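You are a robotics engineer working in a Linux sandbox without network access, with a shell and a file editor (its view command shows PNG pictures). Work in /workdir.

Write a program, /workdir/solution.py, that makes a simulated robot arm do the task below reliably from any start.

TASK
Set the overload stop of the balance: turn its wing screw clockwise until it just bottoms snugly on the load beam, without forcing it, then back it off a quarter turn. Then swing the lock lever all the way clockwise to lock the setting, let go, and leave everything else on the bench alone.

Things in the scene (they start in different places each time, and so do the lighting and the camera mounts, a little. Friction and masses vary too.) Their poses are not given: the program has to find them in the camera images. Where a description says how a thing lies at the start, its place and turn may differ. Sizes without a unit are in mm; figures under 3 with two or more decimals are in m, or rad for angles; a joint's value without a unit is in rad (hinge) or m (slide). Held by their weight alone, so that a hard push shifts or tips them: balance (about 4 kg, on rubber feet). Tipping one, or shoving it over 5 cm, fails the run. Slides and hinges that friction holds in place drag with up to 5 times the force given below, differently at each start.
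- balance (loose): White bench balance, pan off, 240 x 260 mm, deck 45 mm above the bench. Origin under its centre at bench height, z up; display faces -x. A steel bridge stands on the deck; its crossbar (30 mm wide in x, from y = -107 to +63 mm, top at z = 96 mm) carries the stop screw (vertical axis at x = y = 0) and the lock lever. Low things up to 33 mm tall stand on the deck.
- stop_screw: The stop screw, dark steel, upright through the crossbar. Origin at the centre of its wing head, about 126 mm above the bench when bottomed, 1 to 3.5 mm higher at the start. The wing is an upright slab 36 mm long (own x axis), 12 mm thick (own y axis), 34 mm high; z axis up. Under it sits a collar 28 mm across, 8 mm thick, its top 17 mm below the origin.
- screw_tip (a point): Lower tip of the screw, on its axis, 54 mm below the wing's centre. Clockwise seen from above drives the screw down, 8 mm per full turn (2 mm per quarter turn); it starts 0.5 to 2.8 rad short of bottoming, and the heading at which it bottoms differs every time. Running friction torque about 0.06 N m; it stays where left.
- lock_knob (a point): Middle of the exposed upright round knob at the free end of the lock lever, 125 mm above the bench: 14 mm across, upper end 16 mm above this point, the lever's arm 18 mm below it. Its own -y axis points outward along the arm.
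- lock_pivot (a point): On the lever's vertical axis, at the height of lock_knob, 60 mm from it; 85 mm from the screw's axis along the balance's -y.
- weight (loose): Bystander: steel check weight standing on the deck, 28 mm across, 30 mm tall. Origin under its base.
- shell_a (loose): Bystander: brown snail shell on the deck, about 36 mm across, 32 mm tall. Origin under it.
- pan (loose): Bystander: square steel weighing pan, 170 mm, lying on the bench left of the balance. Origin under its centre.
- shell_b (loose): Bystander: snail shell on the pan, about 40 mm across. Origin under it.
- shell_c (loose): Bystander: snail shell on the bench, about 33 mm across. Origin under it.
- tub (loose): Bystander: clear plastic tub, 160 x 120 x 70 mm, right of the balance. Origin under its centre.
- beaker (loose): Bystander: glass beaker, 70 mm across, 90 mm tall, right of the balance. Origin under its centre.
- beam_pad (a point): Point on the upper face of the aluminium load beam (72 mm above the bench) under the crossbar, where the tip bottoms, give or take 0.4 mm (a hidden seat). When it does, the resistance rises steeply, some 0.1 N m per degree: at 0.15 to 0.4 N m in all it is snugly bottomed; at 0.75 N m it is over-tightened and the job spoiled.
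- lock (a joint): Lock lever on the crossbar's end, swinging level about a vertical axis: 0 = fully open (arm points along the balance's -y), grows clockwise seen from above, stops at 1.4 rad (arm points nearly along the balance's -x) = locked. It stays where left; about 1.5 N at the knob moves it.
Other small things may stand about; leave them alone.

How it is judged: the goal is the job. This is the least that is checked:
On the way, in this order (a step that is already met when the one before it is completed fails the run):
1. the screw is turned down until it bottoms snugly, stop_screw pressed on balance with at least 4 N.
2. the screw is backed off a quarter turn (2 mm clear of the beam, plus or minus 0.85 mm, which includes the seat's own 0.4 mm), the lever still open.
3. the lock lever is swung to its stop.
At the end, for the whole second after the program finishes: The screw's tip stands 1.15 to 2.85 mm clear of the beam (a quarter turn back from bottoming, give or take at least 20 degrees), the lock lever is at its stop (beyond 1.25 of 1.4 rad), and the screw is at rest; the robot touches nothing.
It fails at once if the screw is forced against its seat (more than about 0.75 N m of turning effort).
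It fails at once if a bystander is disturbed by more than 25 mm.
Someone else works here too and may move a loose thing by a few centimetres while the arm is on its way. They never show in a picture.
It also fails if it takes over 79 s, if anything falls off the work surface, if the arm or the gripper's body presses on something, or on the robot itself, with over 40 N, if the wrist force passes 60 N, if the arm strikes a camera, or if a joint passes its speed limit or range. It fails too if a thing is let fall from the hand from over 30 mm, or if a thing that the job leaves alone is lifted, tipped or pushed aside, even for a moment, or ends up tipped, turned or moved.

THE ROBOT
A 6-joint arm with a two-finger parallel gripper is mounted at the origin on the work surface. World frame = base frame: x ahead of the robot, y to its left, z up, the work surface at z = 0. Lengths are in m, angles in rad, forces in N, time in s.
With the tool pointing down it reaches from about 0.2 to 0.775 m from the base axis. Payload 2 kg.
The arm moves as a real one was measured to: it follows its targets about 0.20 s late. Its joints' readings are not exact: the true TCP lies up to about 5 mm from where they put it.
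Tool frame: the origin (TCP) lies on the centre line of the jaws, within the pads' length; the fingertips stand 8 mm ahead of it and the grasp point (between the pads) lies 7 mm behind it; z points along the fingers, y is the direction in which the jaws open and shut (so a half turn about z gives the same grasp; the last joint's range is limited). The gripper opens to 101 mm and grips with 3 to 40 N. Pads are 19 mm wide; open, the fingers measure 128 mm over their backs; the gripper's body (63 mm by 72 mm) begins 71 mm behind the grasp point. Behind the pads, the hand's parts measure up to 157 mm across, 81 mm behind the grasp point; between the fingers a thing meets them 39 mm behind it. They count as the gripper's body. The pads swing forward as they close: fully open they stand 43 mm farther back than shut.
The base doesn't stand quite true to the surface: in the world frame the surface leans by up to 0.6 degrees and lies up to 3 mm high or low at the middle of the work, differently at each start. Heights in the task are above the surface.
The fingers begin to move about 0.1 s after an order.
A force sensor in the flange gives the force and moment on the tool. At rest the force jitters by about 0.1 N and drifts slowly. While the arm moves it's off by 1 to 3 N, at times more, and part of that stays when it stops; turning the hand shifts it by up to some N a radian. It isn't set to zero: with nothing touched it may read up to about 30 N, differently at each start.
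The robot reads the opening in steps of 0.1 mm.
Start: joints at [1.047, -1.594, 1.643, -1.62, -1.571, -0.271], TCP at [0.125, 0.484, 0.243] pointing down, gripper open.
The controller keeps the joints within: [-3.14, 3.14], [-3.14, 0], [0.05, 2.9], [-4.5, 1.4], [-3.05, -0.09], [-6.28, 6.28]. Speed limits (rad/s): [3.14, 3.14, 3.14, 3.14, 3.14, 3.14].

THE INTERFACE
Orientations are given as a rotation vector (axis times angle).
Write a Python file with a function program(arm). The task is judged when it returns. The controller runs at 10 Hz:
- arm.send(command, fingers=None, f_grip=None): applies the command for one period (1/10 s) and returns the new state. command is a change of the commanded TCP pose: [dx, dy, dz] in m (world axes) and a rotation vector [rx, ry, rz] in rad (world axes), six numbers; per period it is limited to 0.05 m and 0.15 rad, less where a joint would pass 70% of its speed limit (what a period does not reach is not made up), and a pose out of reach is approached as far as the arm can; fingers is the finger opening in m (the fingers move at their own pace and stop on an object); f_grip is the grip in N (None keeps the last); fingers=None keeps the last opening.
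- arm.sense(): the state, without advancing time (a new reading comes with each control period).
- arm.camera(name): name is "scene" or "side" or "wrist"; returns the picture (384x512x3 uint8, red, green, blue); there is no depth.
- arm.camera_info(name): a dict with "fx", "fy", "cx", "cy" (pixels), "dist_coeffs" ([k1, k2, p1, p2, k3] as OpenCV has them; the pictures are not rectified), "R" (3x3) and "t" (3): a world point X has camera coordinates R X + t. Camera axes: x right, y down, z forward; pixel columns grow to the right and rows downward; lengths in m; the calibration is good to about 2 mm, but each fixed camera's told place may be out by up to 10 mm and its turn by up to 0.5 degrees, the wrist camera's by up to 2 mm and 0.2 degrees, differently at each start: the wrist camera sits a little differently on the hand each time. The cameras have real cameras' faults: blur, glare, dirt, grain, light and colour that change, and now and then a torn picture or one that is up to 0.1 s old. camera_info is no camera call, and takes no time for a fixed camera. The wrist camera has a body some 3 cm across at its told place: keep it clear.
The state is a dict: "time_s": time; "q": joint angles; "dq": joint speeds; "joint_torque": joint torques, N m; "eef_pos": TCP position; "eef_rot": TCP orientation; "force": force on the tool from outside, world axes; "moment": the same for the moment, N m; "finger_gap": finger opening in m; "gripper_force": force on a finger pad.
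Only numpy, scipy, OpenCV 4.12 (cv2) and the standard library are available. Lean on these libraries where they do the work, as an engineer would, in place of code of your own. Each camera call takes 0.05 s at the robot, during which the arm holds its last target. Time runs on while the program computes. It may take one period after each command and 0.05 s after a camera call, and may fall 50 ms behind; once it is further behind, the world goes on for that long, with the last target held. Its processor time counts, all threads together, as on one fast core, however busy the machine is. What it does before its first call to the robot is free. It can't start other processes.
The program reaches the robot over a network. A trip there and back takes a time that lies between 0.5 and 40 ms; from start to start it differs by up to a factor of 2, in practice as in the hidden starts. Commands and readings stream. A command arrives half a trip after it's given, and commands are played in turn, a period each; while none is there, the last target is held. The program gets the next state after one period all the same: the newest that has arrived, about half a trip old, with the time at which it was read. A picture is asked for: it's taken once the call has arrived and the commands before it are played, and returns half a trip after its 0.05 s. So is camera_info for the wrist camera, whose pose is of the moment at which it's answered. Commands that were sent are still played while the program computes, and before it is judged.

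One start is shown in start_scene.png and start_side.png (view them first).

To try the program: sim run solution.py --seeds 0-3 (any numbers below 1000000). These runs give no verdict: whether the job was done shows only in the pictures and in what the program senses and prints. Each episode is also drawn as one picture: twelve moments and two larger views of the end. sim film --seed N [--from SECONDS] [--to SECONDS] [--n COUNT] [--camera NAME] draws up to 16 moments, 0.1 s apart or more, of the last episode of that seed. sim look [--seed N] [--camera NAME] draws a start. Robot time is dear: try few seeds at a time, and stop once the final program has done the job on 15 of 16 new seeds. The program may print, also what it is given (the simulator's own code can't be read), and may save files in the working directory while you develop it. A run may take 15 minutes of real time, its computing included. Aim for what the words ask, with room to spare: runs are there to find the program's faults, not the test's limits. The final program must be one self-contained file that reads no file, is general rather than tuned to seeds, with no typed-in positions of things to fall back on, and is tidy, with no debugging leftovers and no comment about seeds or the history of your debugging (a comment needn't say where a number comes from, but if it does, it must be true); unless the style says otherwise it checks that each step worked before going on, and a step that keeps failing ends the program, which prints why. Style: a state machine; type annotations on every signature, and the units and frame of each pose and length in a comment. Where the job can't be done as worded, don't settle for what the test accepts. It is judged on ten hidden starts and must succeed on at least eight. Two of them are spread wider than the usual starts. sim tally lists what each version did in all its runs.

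```bash
cd /workdir; ls -la; sim --help; nproc; python3 -V
```

View /workdir/start_scene.png

View /workdir/start_side.png

```text
total 596
drwxr-xr-x  3 agent agent   4096 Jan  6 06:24 .
drwxr-xr-x 23 root  root    4096 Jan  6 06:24 ..
drwxr-xr-x  2 agent agent   4096 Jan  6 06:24 pics
-rw-r--r--  1 agent agent 359823 Jan  1  1970 start_scene.png
-rw-r--r--  1 agent agent 235359 Jan  1  1970 start_side.png
usage: sim [-h] {run,look,film,tally} ...

positional arguments:
  {run,look,film,tally}

options:
  -h, --help            show this help message and exit
4
Python 3.13.15
```

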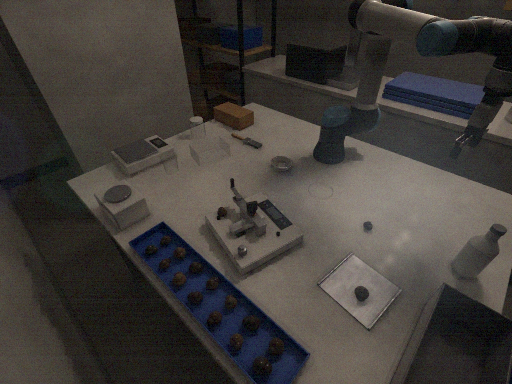

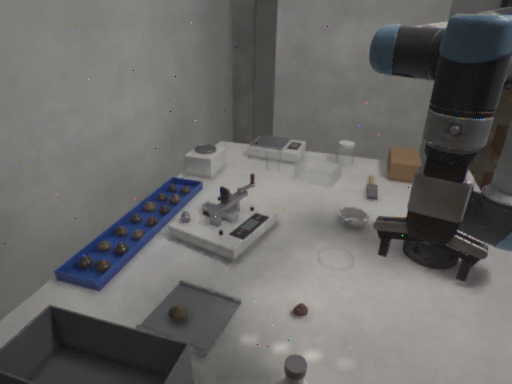

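```bash
cd /workdir; for c in run look film tally; do sim $c --help; done; ls pics; sim tally; python3 -c "import cv2,scipy,numpy;print(cv2.__version__,scipy.__version__,numpy.__version__)"; pip list 2>/dev/null
```

```bash
cd /workdir; for s in 1 2 3; do sim look --seed $s; done; sim look --seed 1 --camera wrist; ls pics
```

```text
usage: sim run [-h] [--seeds SEEDS] [--film] program

positional arguments:
  program

options:
  -h, --help     show this help message and exit
  --seeds SEEDS
  --film
usage: sim look [-h] [--seed SEED] [--camera CAMERA]

options:
  -h, --help       show this help message and exit
  --seed SEED
  --camera CAMERA
usage: sim film [-h] [--seed SEED] [--from START] [--to STOP] [--n N]
                [--camera CAMERA]

options:
  -h, --help       show this help message and exit
  --seed SEED
  --from START
  --to STOP
  --n N
  --camera CAMERA
usage: sim tally [-h] [program]

positional arguments:
  program

options:
  -h, --help  show this help message and exit
no runs yet
4.12.0 1.16.1 2.3.5
```

```text
picture: /workdir/pics/look_1.png
picture: /workdir/pics/look_2.png
picture: /workdir/pics/look_3.png
picture: /workdir/pics/look_4.png
look_1.png
look_2.png
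look_3.png
look_4.png
```

View /workdir/pics/look_1.png

View /workdir/pics/look_2.png

View /workdir/pics/look_3.png

View /workdir/pics/look_4.png

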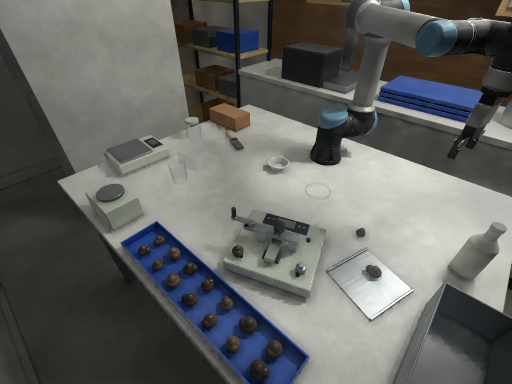

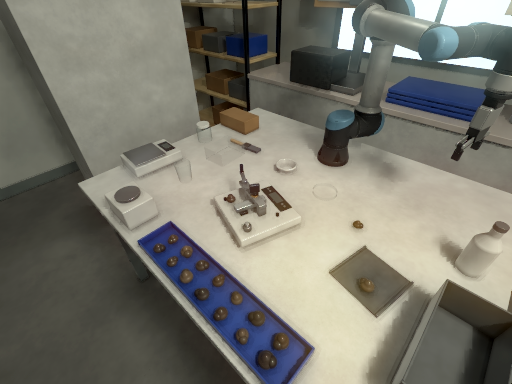

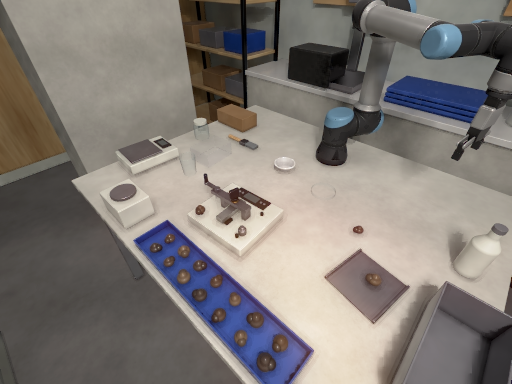

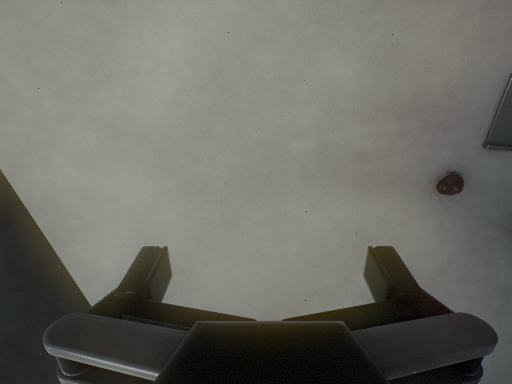

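```bash
cd /workdir; mkdir -p data; cat > e0.py <<'E'
import numpy as np, cv2, pickle, time
from scipy.spatial.transform import Rotation as Rot
def program(arm):
    np.set_printoptions(precision=4,suppress=True)
    s=arm.sense(); print(s)
    for n in ['scene','side','wrist']:
        i=arm.camera_info(n); print(n,i, -np.array(i['R']).T@i['t'])
    R=Rot.from_rotvec(s['eef_rot']).as_matrix(); print(R)
    print('cam in tool', R.T@(-np.array(i['R']).T@i['t']-s['eef_pos']), R.T@np.array(i['R']).T)
    d={n:(arm.camera(n),arm.camera_info(n)) for n in ['scene','side','wrist']}
    pickle.dump(d,open('data/e0.pkl','wb'))
E
sim run e0.py --seeds 1
```

```text
seed 1: ran (1.62 s)
  peaks (forces smoothed over 0.04 s; joint_speed as a share of its limit): {'wrist_N': 0.02, 'joint_speed': 0.0}
  printed:
    {'time_s': 0.0, 'q': array([ 1.0467, -1.5939,  1.6434, -1.6203, -1.5708, -0.2713]), 'dq': array([-0.0004,  0.0003, -0.0013,  0.0004,  0.0007,  0.0006]), 'joint_torque': array([ -0.2143, -21.3485, -22.5012,  -2.4063,   0.0008,   0.0131]), 'eef_pos': array([0.125 , 0.4841, 0.243 ]), 'eef_rot': array([-2.4838, -1.9237, -0.    ]), 'force': array([  2.4914, -16.8781,  -7.527 ]), 'moment': array([-0.1815,  0.0608, -0.1739]), 'gripper_force': 0.0, 'finger_gap': 0.10074}
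    scene {'fx': 262.3644444444445, 'fy': 262.3644444444445, 'cx': 255.5, 'cy': 191.5, 'dist_coeffs': array([-0.0058,  0.0002,  0.    ,  0.    ,  0.    ]), 'R': array([[-0.6721,  0.7404,  0.0126],
           [ 0.4608,  0.4314, -0.7756],
           [-0.5797, -0.5155, -0.6311]]), 't': array([ 0.3402, -0.1752,  1.2797])} [1.0512 0.4833 0.6674]
    side {'fx': 370.49066666666664, 'fy': 370.3306666666667, 'cx': 255.6653333333333, 'cy': 195.94799999999998, 'dist_coeffs': array([-0.0074, -0.0532, -0.0006,  0.    ,  0.0362]), 'R': array([[-0.9635, -0.2676, -0.0102],
           [-0.1089,  0.4264, -0.898 ],
           [ 0.2447, -0.864 , -0.4399]]), 't': array([0.5017, 0.1465, 1.0648])} [0.2388 0.9918 0.6052]
    wrist {'fx': 309.88000000000005, 'fy': 309.456, 'cx': 263.3, 'cy': 194.42000000000002, 'dist_coeffs': array([-0.0568,  0.0683, -0.0002,  0.0008, -0.0218]), 'R': array([[ 0.9683, -0.2499, -0.0005],
           [-0.226 , -0.8764,  0.4253],
           [-0.1067, -0.4117, -0.9051]]), 't': array([0.0034, 0.3677, 0.625 ])} [0.1465 0.5804 0.4093]
    [[ 0.2501  0.9682 -0.    ]
     [ 0.9682 -0.2501  0.    ]
     [ 0.     -0.     -1.    ]]
    cam in tool [ 0.0986 -0.0033 -0.1663] [[ 0.0002 -0.905  -0.4253]
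     [ 1.      0.0004 -0.0004]
     [ 0.0005 -0.4253  0.905 ]]
1 run
```

```bash
cd /workdir; cat > e1.py <<'E'
import numpy as np, cv2, pickle, time, os
from scipy.spatial.transform import Rotation as Rot
def down(yaw): return Rot.from_euler('z',yaw)*Rot.from_euler('x',np.pi)
def program(arm):
    np.set_printoptions(precision=4,suppress=True)
    s=arm.sense()
    k=len([f for f in os.listdir('data') if f.startswith('e1_')])
    P=[np.array(s['eef_pos']),Rot.from_rotvec(s['eef_rot'])]
    shots=[];log=[]
    def go(p,yaw,v=0.35,w=1.0,f=None):
        p=np.array(p);R=down(yaw);d=p-P[0];r=(R*P[1].inv()).as_rotvec()
        n=int(np.ceil(max(np.linalg.norm(d)/v,np.linalg.norm(r)/w,0.3)*15))
        u=(1-np.cos(np.linspace(0,np.pi,n+1)))/2
        for du in np.diff(u): log.append(arm.send(np.r_[d*du,r*du],f))
        P[0]=p;P[1]=R
        for _ in range(5): log.append(arm.send(np.zeros(6)))
        print(log[-1]['time_s'],log[-1]['eef_pos']-p,log[-1]['q'],log[-1]['force'],log[-1]['moment'])
    def shot(n='wrist'): shots.append((n,arm.camera(n),arm.camera_info(n),arm.sense()))
    shot('scene');shot('side')
    go([0.56,0.08,0.40],0);shot()
    c=[(0.63,0.193),(0.54,0.03),(0.6,-0.007)][k]
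    go([c[0],c[1],0.28],0);shot()
    go([c[0]-0.03,c[1],0.19],0);shot()
    go([c[0],c[1],0.19],-1.57);shot()
    go([c[0],c[1],0.19],-3.1,f=0.03);shot()
    shot('scene');shot('side')
    pickle.dump((shots,log),open(f'data/e1_{k}.pkl','wb'))
E
for s in 1 2 3; do sim run e1.py --seeds $s; done
cat > m.py <<'E'
import pickle,cv2,numpy as np
for k in range(3):
    sh,_=pickle.load(open(f'data/e1_{k}.pkl','rb'))
    im=[s[1] for s in sh[2:8]]
    cv2.imwrite(f'pics/e1_{k}.png',np.vstack([np.hstack(im[:3]),np.hstack(im[3:])])[...,::-1])
E
python3 m.py
```

```text
seed 1: ran (13.43 s)
  peaks (forces smoothed over 0.04 s; joint_speed as a share of its limit): {'wrist_N': 1.07, 'joint_speed': 0.33}
  printed:
    3.35 [-0.0001  0.0001 -0.    ] [-0.0971 -1.3675  0.9853 -1.1886 -1.5708 -0.0974] [ -6.3403 -16.3324  -7.4355] [-0.0506  0.1419 -0.2742]
    4.7667 [-0.0001 -0.0002  0.0002] [ 0.0921 -1.1954  1.0743 -1.4496 -1.5708  0.092 ] [ -6.3006 -15.8382  -7.2572] [-0.0386  0.1356 -0.2844]
    5.8917 [ 0.0002 -0.      0.0004] [ 0.097  -1.2659  1.4002 -1.705  -1.5709  0.0969] [ -6.3489 -16.4827  -7.4458] [-0.0451  0.1288 -0.3014]
    8.9083 [ 0. -0. -0.] [ 0.0924 -1.1962  1.3062 -1.6808 -1.5708  1.662 ] [-7.8636 -6.2104 -7.3621] [ 0.0741 -0.0028 -0.1058]
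    11.825 [-0. -0. -0.] [ 0.0924 -1.1962  1.3062 -1.6808 -1.5708  3.192 ] [ 2.7135 -5.4804 -7.9693] [-0.0602 -0.1258  0.0738]
seed 1 drawn, picture: /workdir/pics/film_2_1.png
1 run
seed 2: ran (13.24 s)
  peaks (forces smoothed over 0.04 s; joint_speed as a share of its limit): {'wrist_N': 1.19, 'joint_speed': 0.33}
  printed:
    3.35 [-0.0001  0.0001 -0.    ] [-0.0972 -1.3675  0.9852 -1.1886 -1.5708 -0.0974] [ -2.9837  -8.3549 -24.6459] [ 0.4334 -0.0668 -0.0365]
    4.575 [0.0001 0.0001 0.0004] [-0.1946 -1.4941  1.4451 -1.5218 -1.5708 -0.1944] [ -2.9138  -6.7516 -23.7882] [ 0.3993 -0.0672 -0.0431]
    5.6917 [0.0002 0.     0.0004] [-0.2065 -1.5523  1.7371 -1.7555 -1.5708 -0.2066] [ -3.4299  -7.7256 -24.6466] [ 0.4262 -0.0726 -0.0392]
    8.7167 [0. 0. 0.] [-0.1948 -1.4803  1.6618 -1.7523 -1.5708  1.3747] [ -5.3369  -5.3087 -25.4062] [-0.0087 -0.4463  0.0933]
    11.6333 [0.0001 0.     0.0001] [-0.1948 -1.4802  1.6616 -1.7522 -1.5708  2.9047] [ -3.2076  -3.092  -25.0502] [-0.3635 -0.0109  0.0406]
seed 2 drawn, picture: /workdir/pics/film_3_2.png
1 run
seed 3: ran (13.17 s)
  peaks (forces smoothed over 0.04 s; joint_speed as a share of its limit): {'wrist_N': 1.14, 'joint_speed': 0.33}
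  printed:
    3.3333 [-0.      0.0001 -0.    ] [-0.0971 -1.3674  0.9851 -1.1886 -1.5708 -0.0974] [ 8.5291 -3.116   0.3657] [-0.0612 -0.1154 -0.0198]
    4.6333 [-0.0001  0.0002  0.0003] [-0.2365 -1.3481  1.2758 -1.4985 -1.5708 -0.2365] [ 8.1054 -2.4155  0.8302] [-0.0606 -0.1315 -0.0129]
    5.725 [ 0.0002 -0.      0.0004] [-0.2495 -1.4101  1.581  -1.7415 -1.5708 -0.2495] [ 9.5616 -3.1415  0.9438] [-0.0462 -0.1361 -0.0045]
    8.7167 [ 0. -0. -0.] [-0.2369 -1.3388  1.4953 -1.7272 -1.5708  1.3327] [ 5.0345 -3.2705 -0.2392] [-0.0489 -0.0608  0.0336]
    11.6167 [ 0. -0. -0.] [-0.237  -1.3388  1.4954 -1.7273 -1.5707  2.8626] [ 4.106  -0.946  -0.0814] [-0.0245 -0.0544 -0.014 ]
seed 3 drawn, picture: /workdir/pics/film_4_3.png
1 run
```

View /workdir/pics/e1_0.png

View /workdir/pics/e1_1.png

View /workdir/pics/e1_2.png

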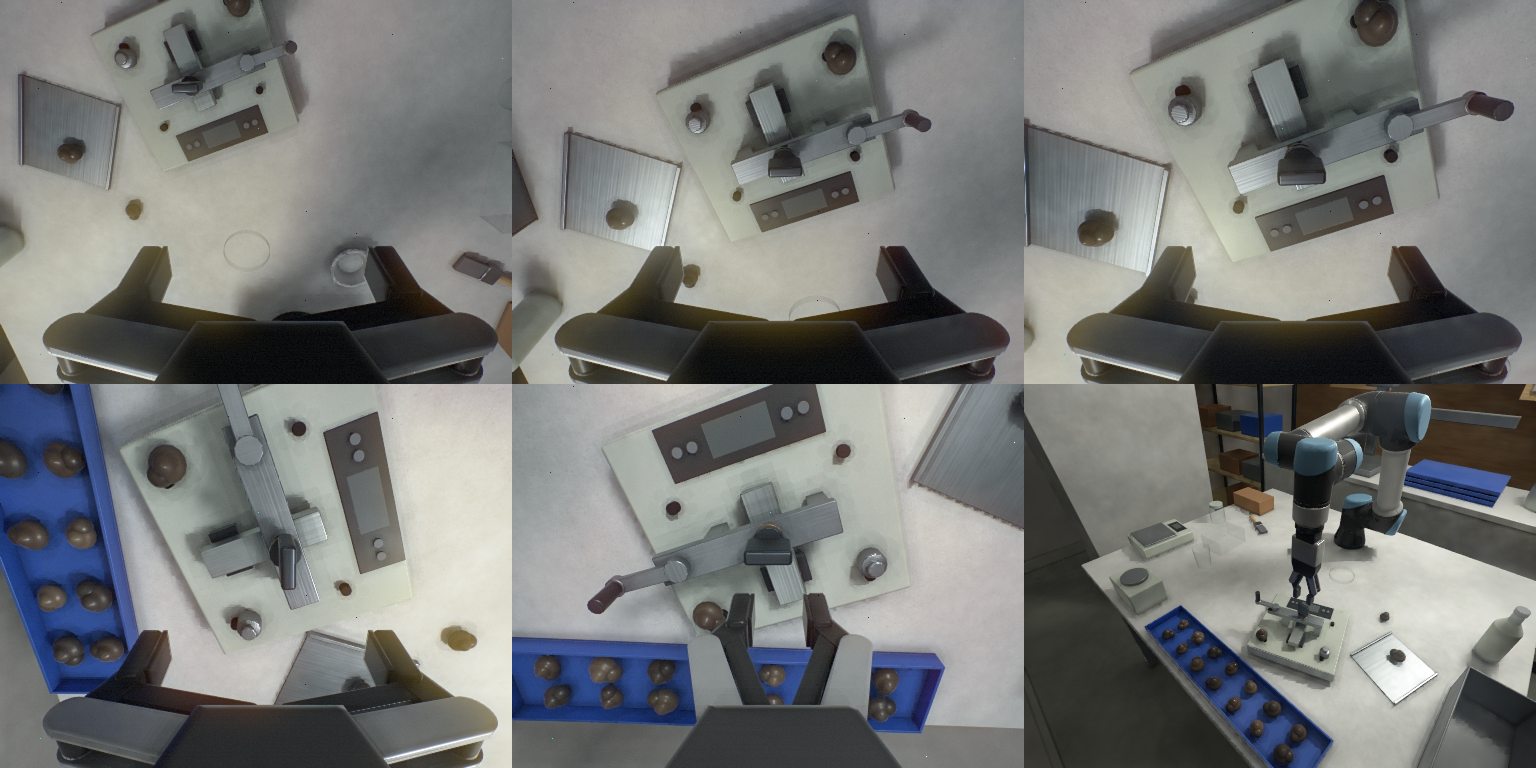

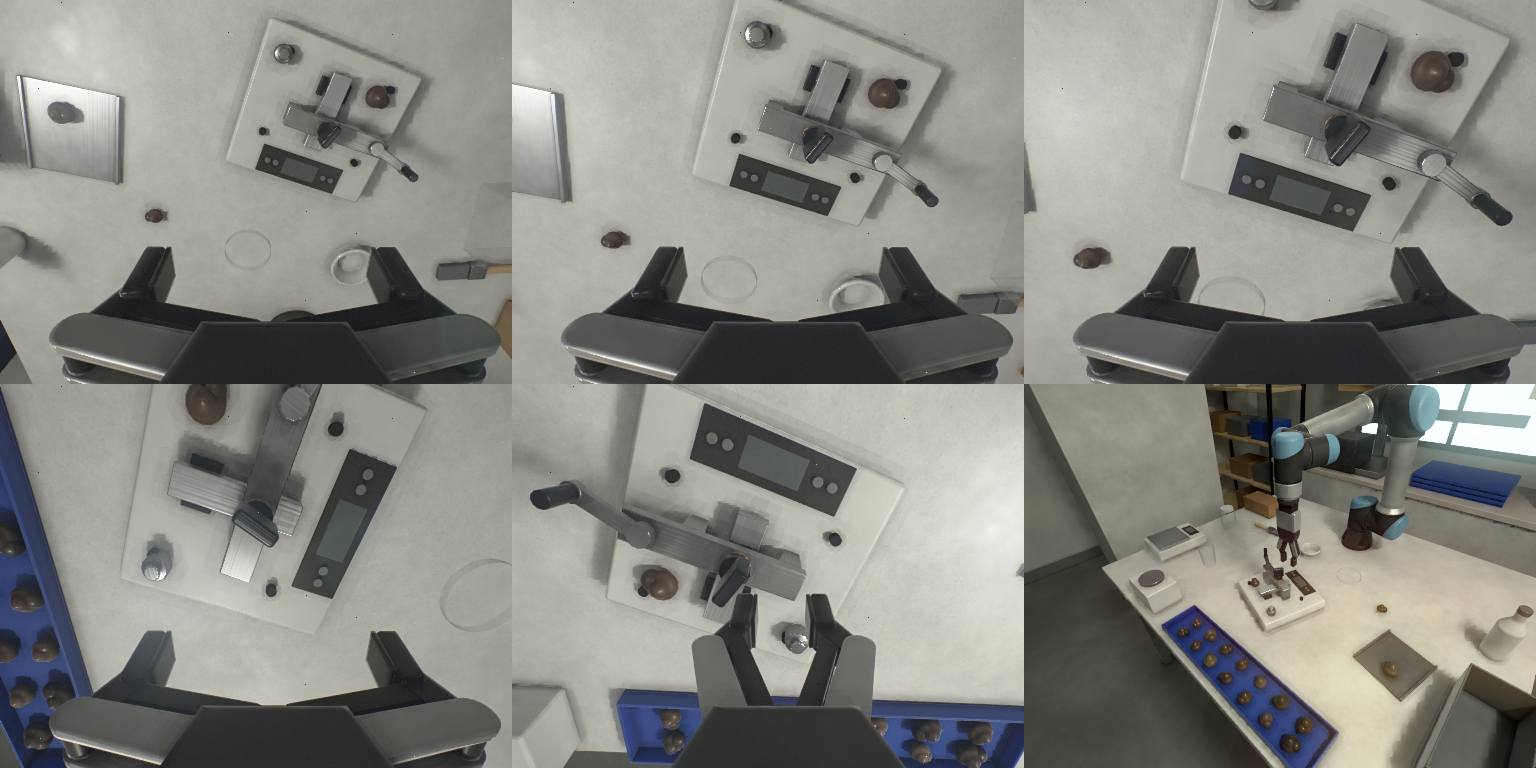

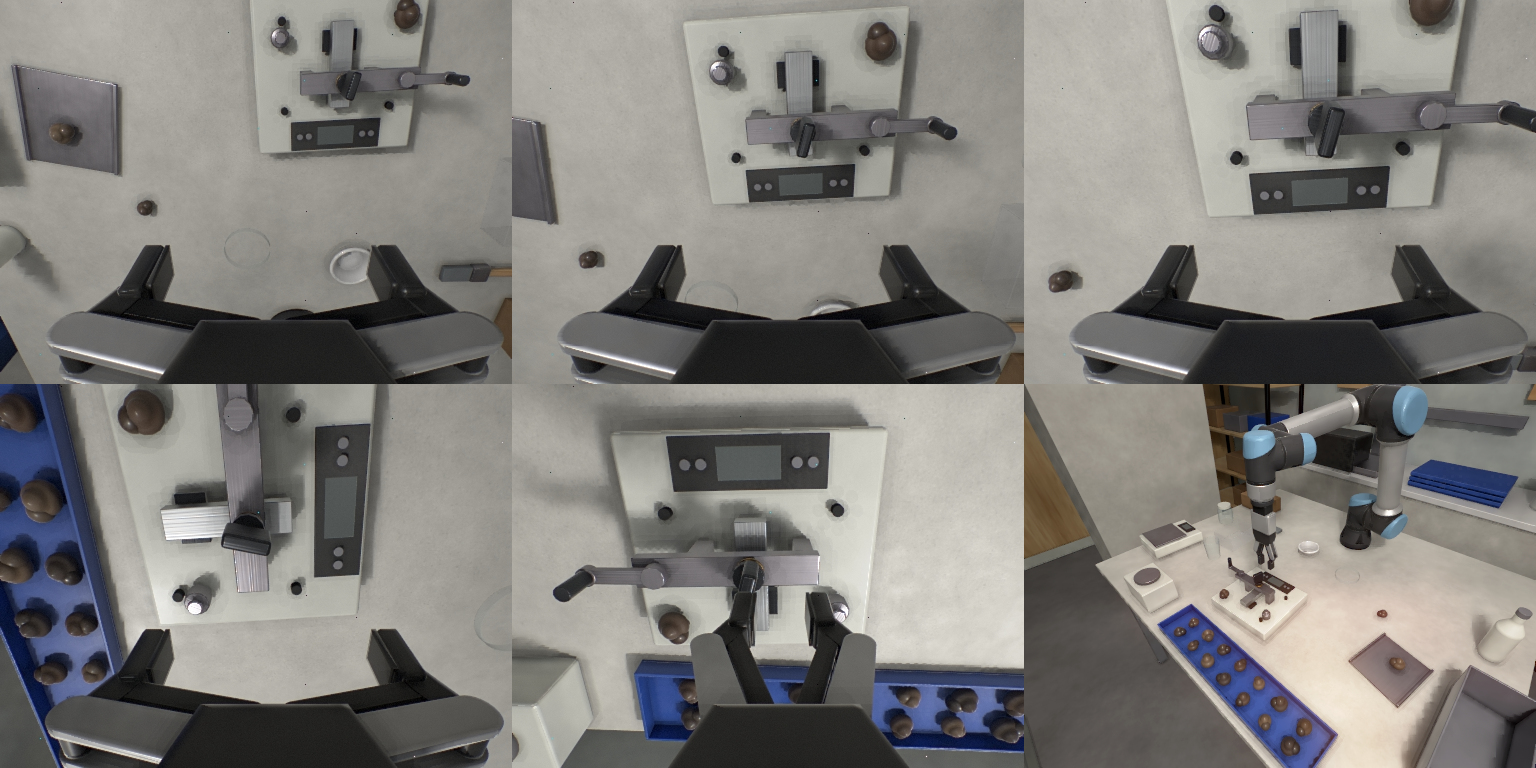

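```bash
cd /workdir; cat > m2.py <<'E'
import pickle,cv2,numpy as np
from scipy.optimize import least_squares
def K(i): return np.array([[i['fx'],0,i['cx']],[0,i['fy'],i['cy']],[0,0,1]])
def back(i,uv,z):
    n=cv2.undistortPoints(np.array(uv,float).reshape(-1,1,2),K(i),i['dist_coeffs']).reshape(-1,2)
    d=np.c_[n,np.ones(len(n))]@i['R']; c=-i['R'].T@i['t']
    return c+d*((z-c[2])/d[:,2])[:,None]
def proj(i,X): return cv2.projectPoints(np.asarray(X,float).reshape(-1,3),cv2.Rodrigues(i['R'])[0],i['t'],K(i),i['dist_coeffs'])[0].reshape(-1,2)
def ortho(im,i,pose,z,res=0.0005,h=0.16):
    a=np.arange(h,-h,-res);X,Y=np.meshgrid(a,a,indexing='ij');c,s=np.cos(pose[2]),np.sin(pose[2])
    W=np.stack([pose[0]+c*X-s*Y,pose[1]+s*X+c*Y,X*0+z],-1)
    uv=proj(i,W).reshape(len(a),len(a),2).astype('f4')
    return cv2.remap(im,uv[...,0],uv[...,1],cv2.INTER_CUBIC)
if __name__=='__main__':
  corners={0:[(657-512,91),(856-512,14),(893-512,189),(731-512,241)],2:[(685-512,21),(908-512,7),(889-512,194),(714-512,204)]}
  out=[]
  for k in corners:
    sh,_=pickle.load(open(f'data/e1_{k}.pkl','rb'))
    W=back(sh[3][2],corners[k],0.045);print(W,np.linalg.norm(W-np.roll(W,1,0),axis=1))
    c=W.mean(0);d=W[0]+W[1]-W[2]-W[3];pose=(c[0],c[1],np.arctan2(d[1],d[0]));print(pose)
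    out.append(np.hstack([ortho(sh[j][1],sh[j][2],pose,0.045) for j in (4,5,6)]))
  cv2.imwrite('pics/o.png',np.vstack(out)[...,::-1])
  z=[]
  for k,j,u,v in [(0,4,278,165),(0,5,288,178),(0,6,256,162),(1,4,323,138),(1,5,255,140),(1,6,222,192),(2,4,304,130),(2,5,246,152),(2,6,236,190)]:
    sh,_=pickle.load(open(f'data/e1_{k}.pkl','rb'))
    z.append(cv2.resize(sh[j][1][v-45:v+45,u-45:u+45],None,fx=4.5,fy=4.5,interpolation=cv2.INTER_CUBIC))
  cv2.imwrite('pics/z.png',np.vstack([np.hstack(z[a:a+3]) for a in (0,3,6)])[...,::-1])
E
python3 m2.py
```

View /workdir/pics/o.png

View /workdir/pics/z.png

```text
[[0.68280556 0.34426711 0.045     ]
 [0.76645738 0.10500078 0.045     ]
 [0.54859631 0.02835793 0.045     ]
 [0.46032724 0.26480382 0.045     ]] [0.23624356 0.25346795 0.23094928 0.2523848 ]
(np.float64(0.6145466226896118), np.float64(0.1856074129309916), np.float64(0.34068986112892496))
[[ 0.7296659   0.10011176  0.045     ]
 [ 0.74339838 -0.15263293  0.045     ]
 [ 0.51069122 -0.16699009  0.045     ]
 [ 0.49449806  0.08581     0.045     ]] [0.23560232 0.25311748 0.23314963 0.25331819]
(np.float64(0.6195633935463862), np.float64(-0.033425312842982766), np.float64(0.06117692909030168))
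```

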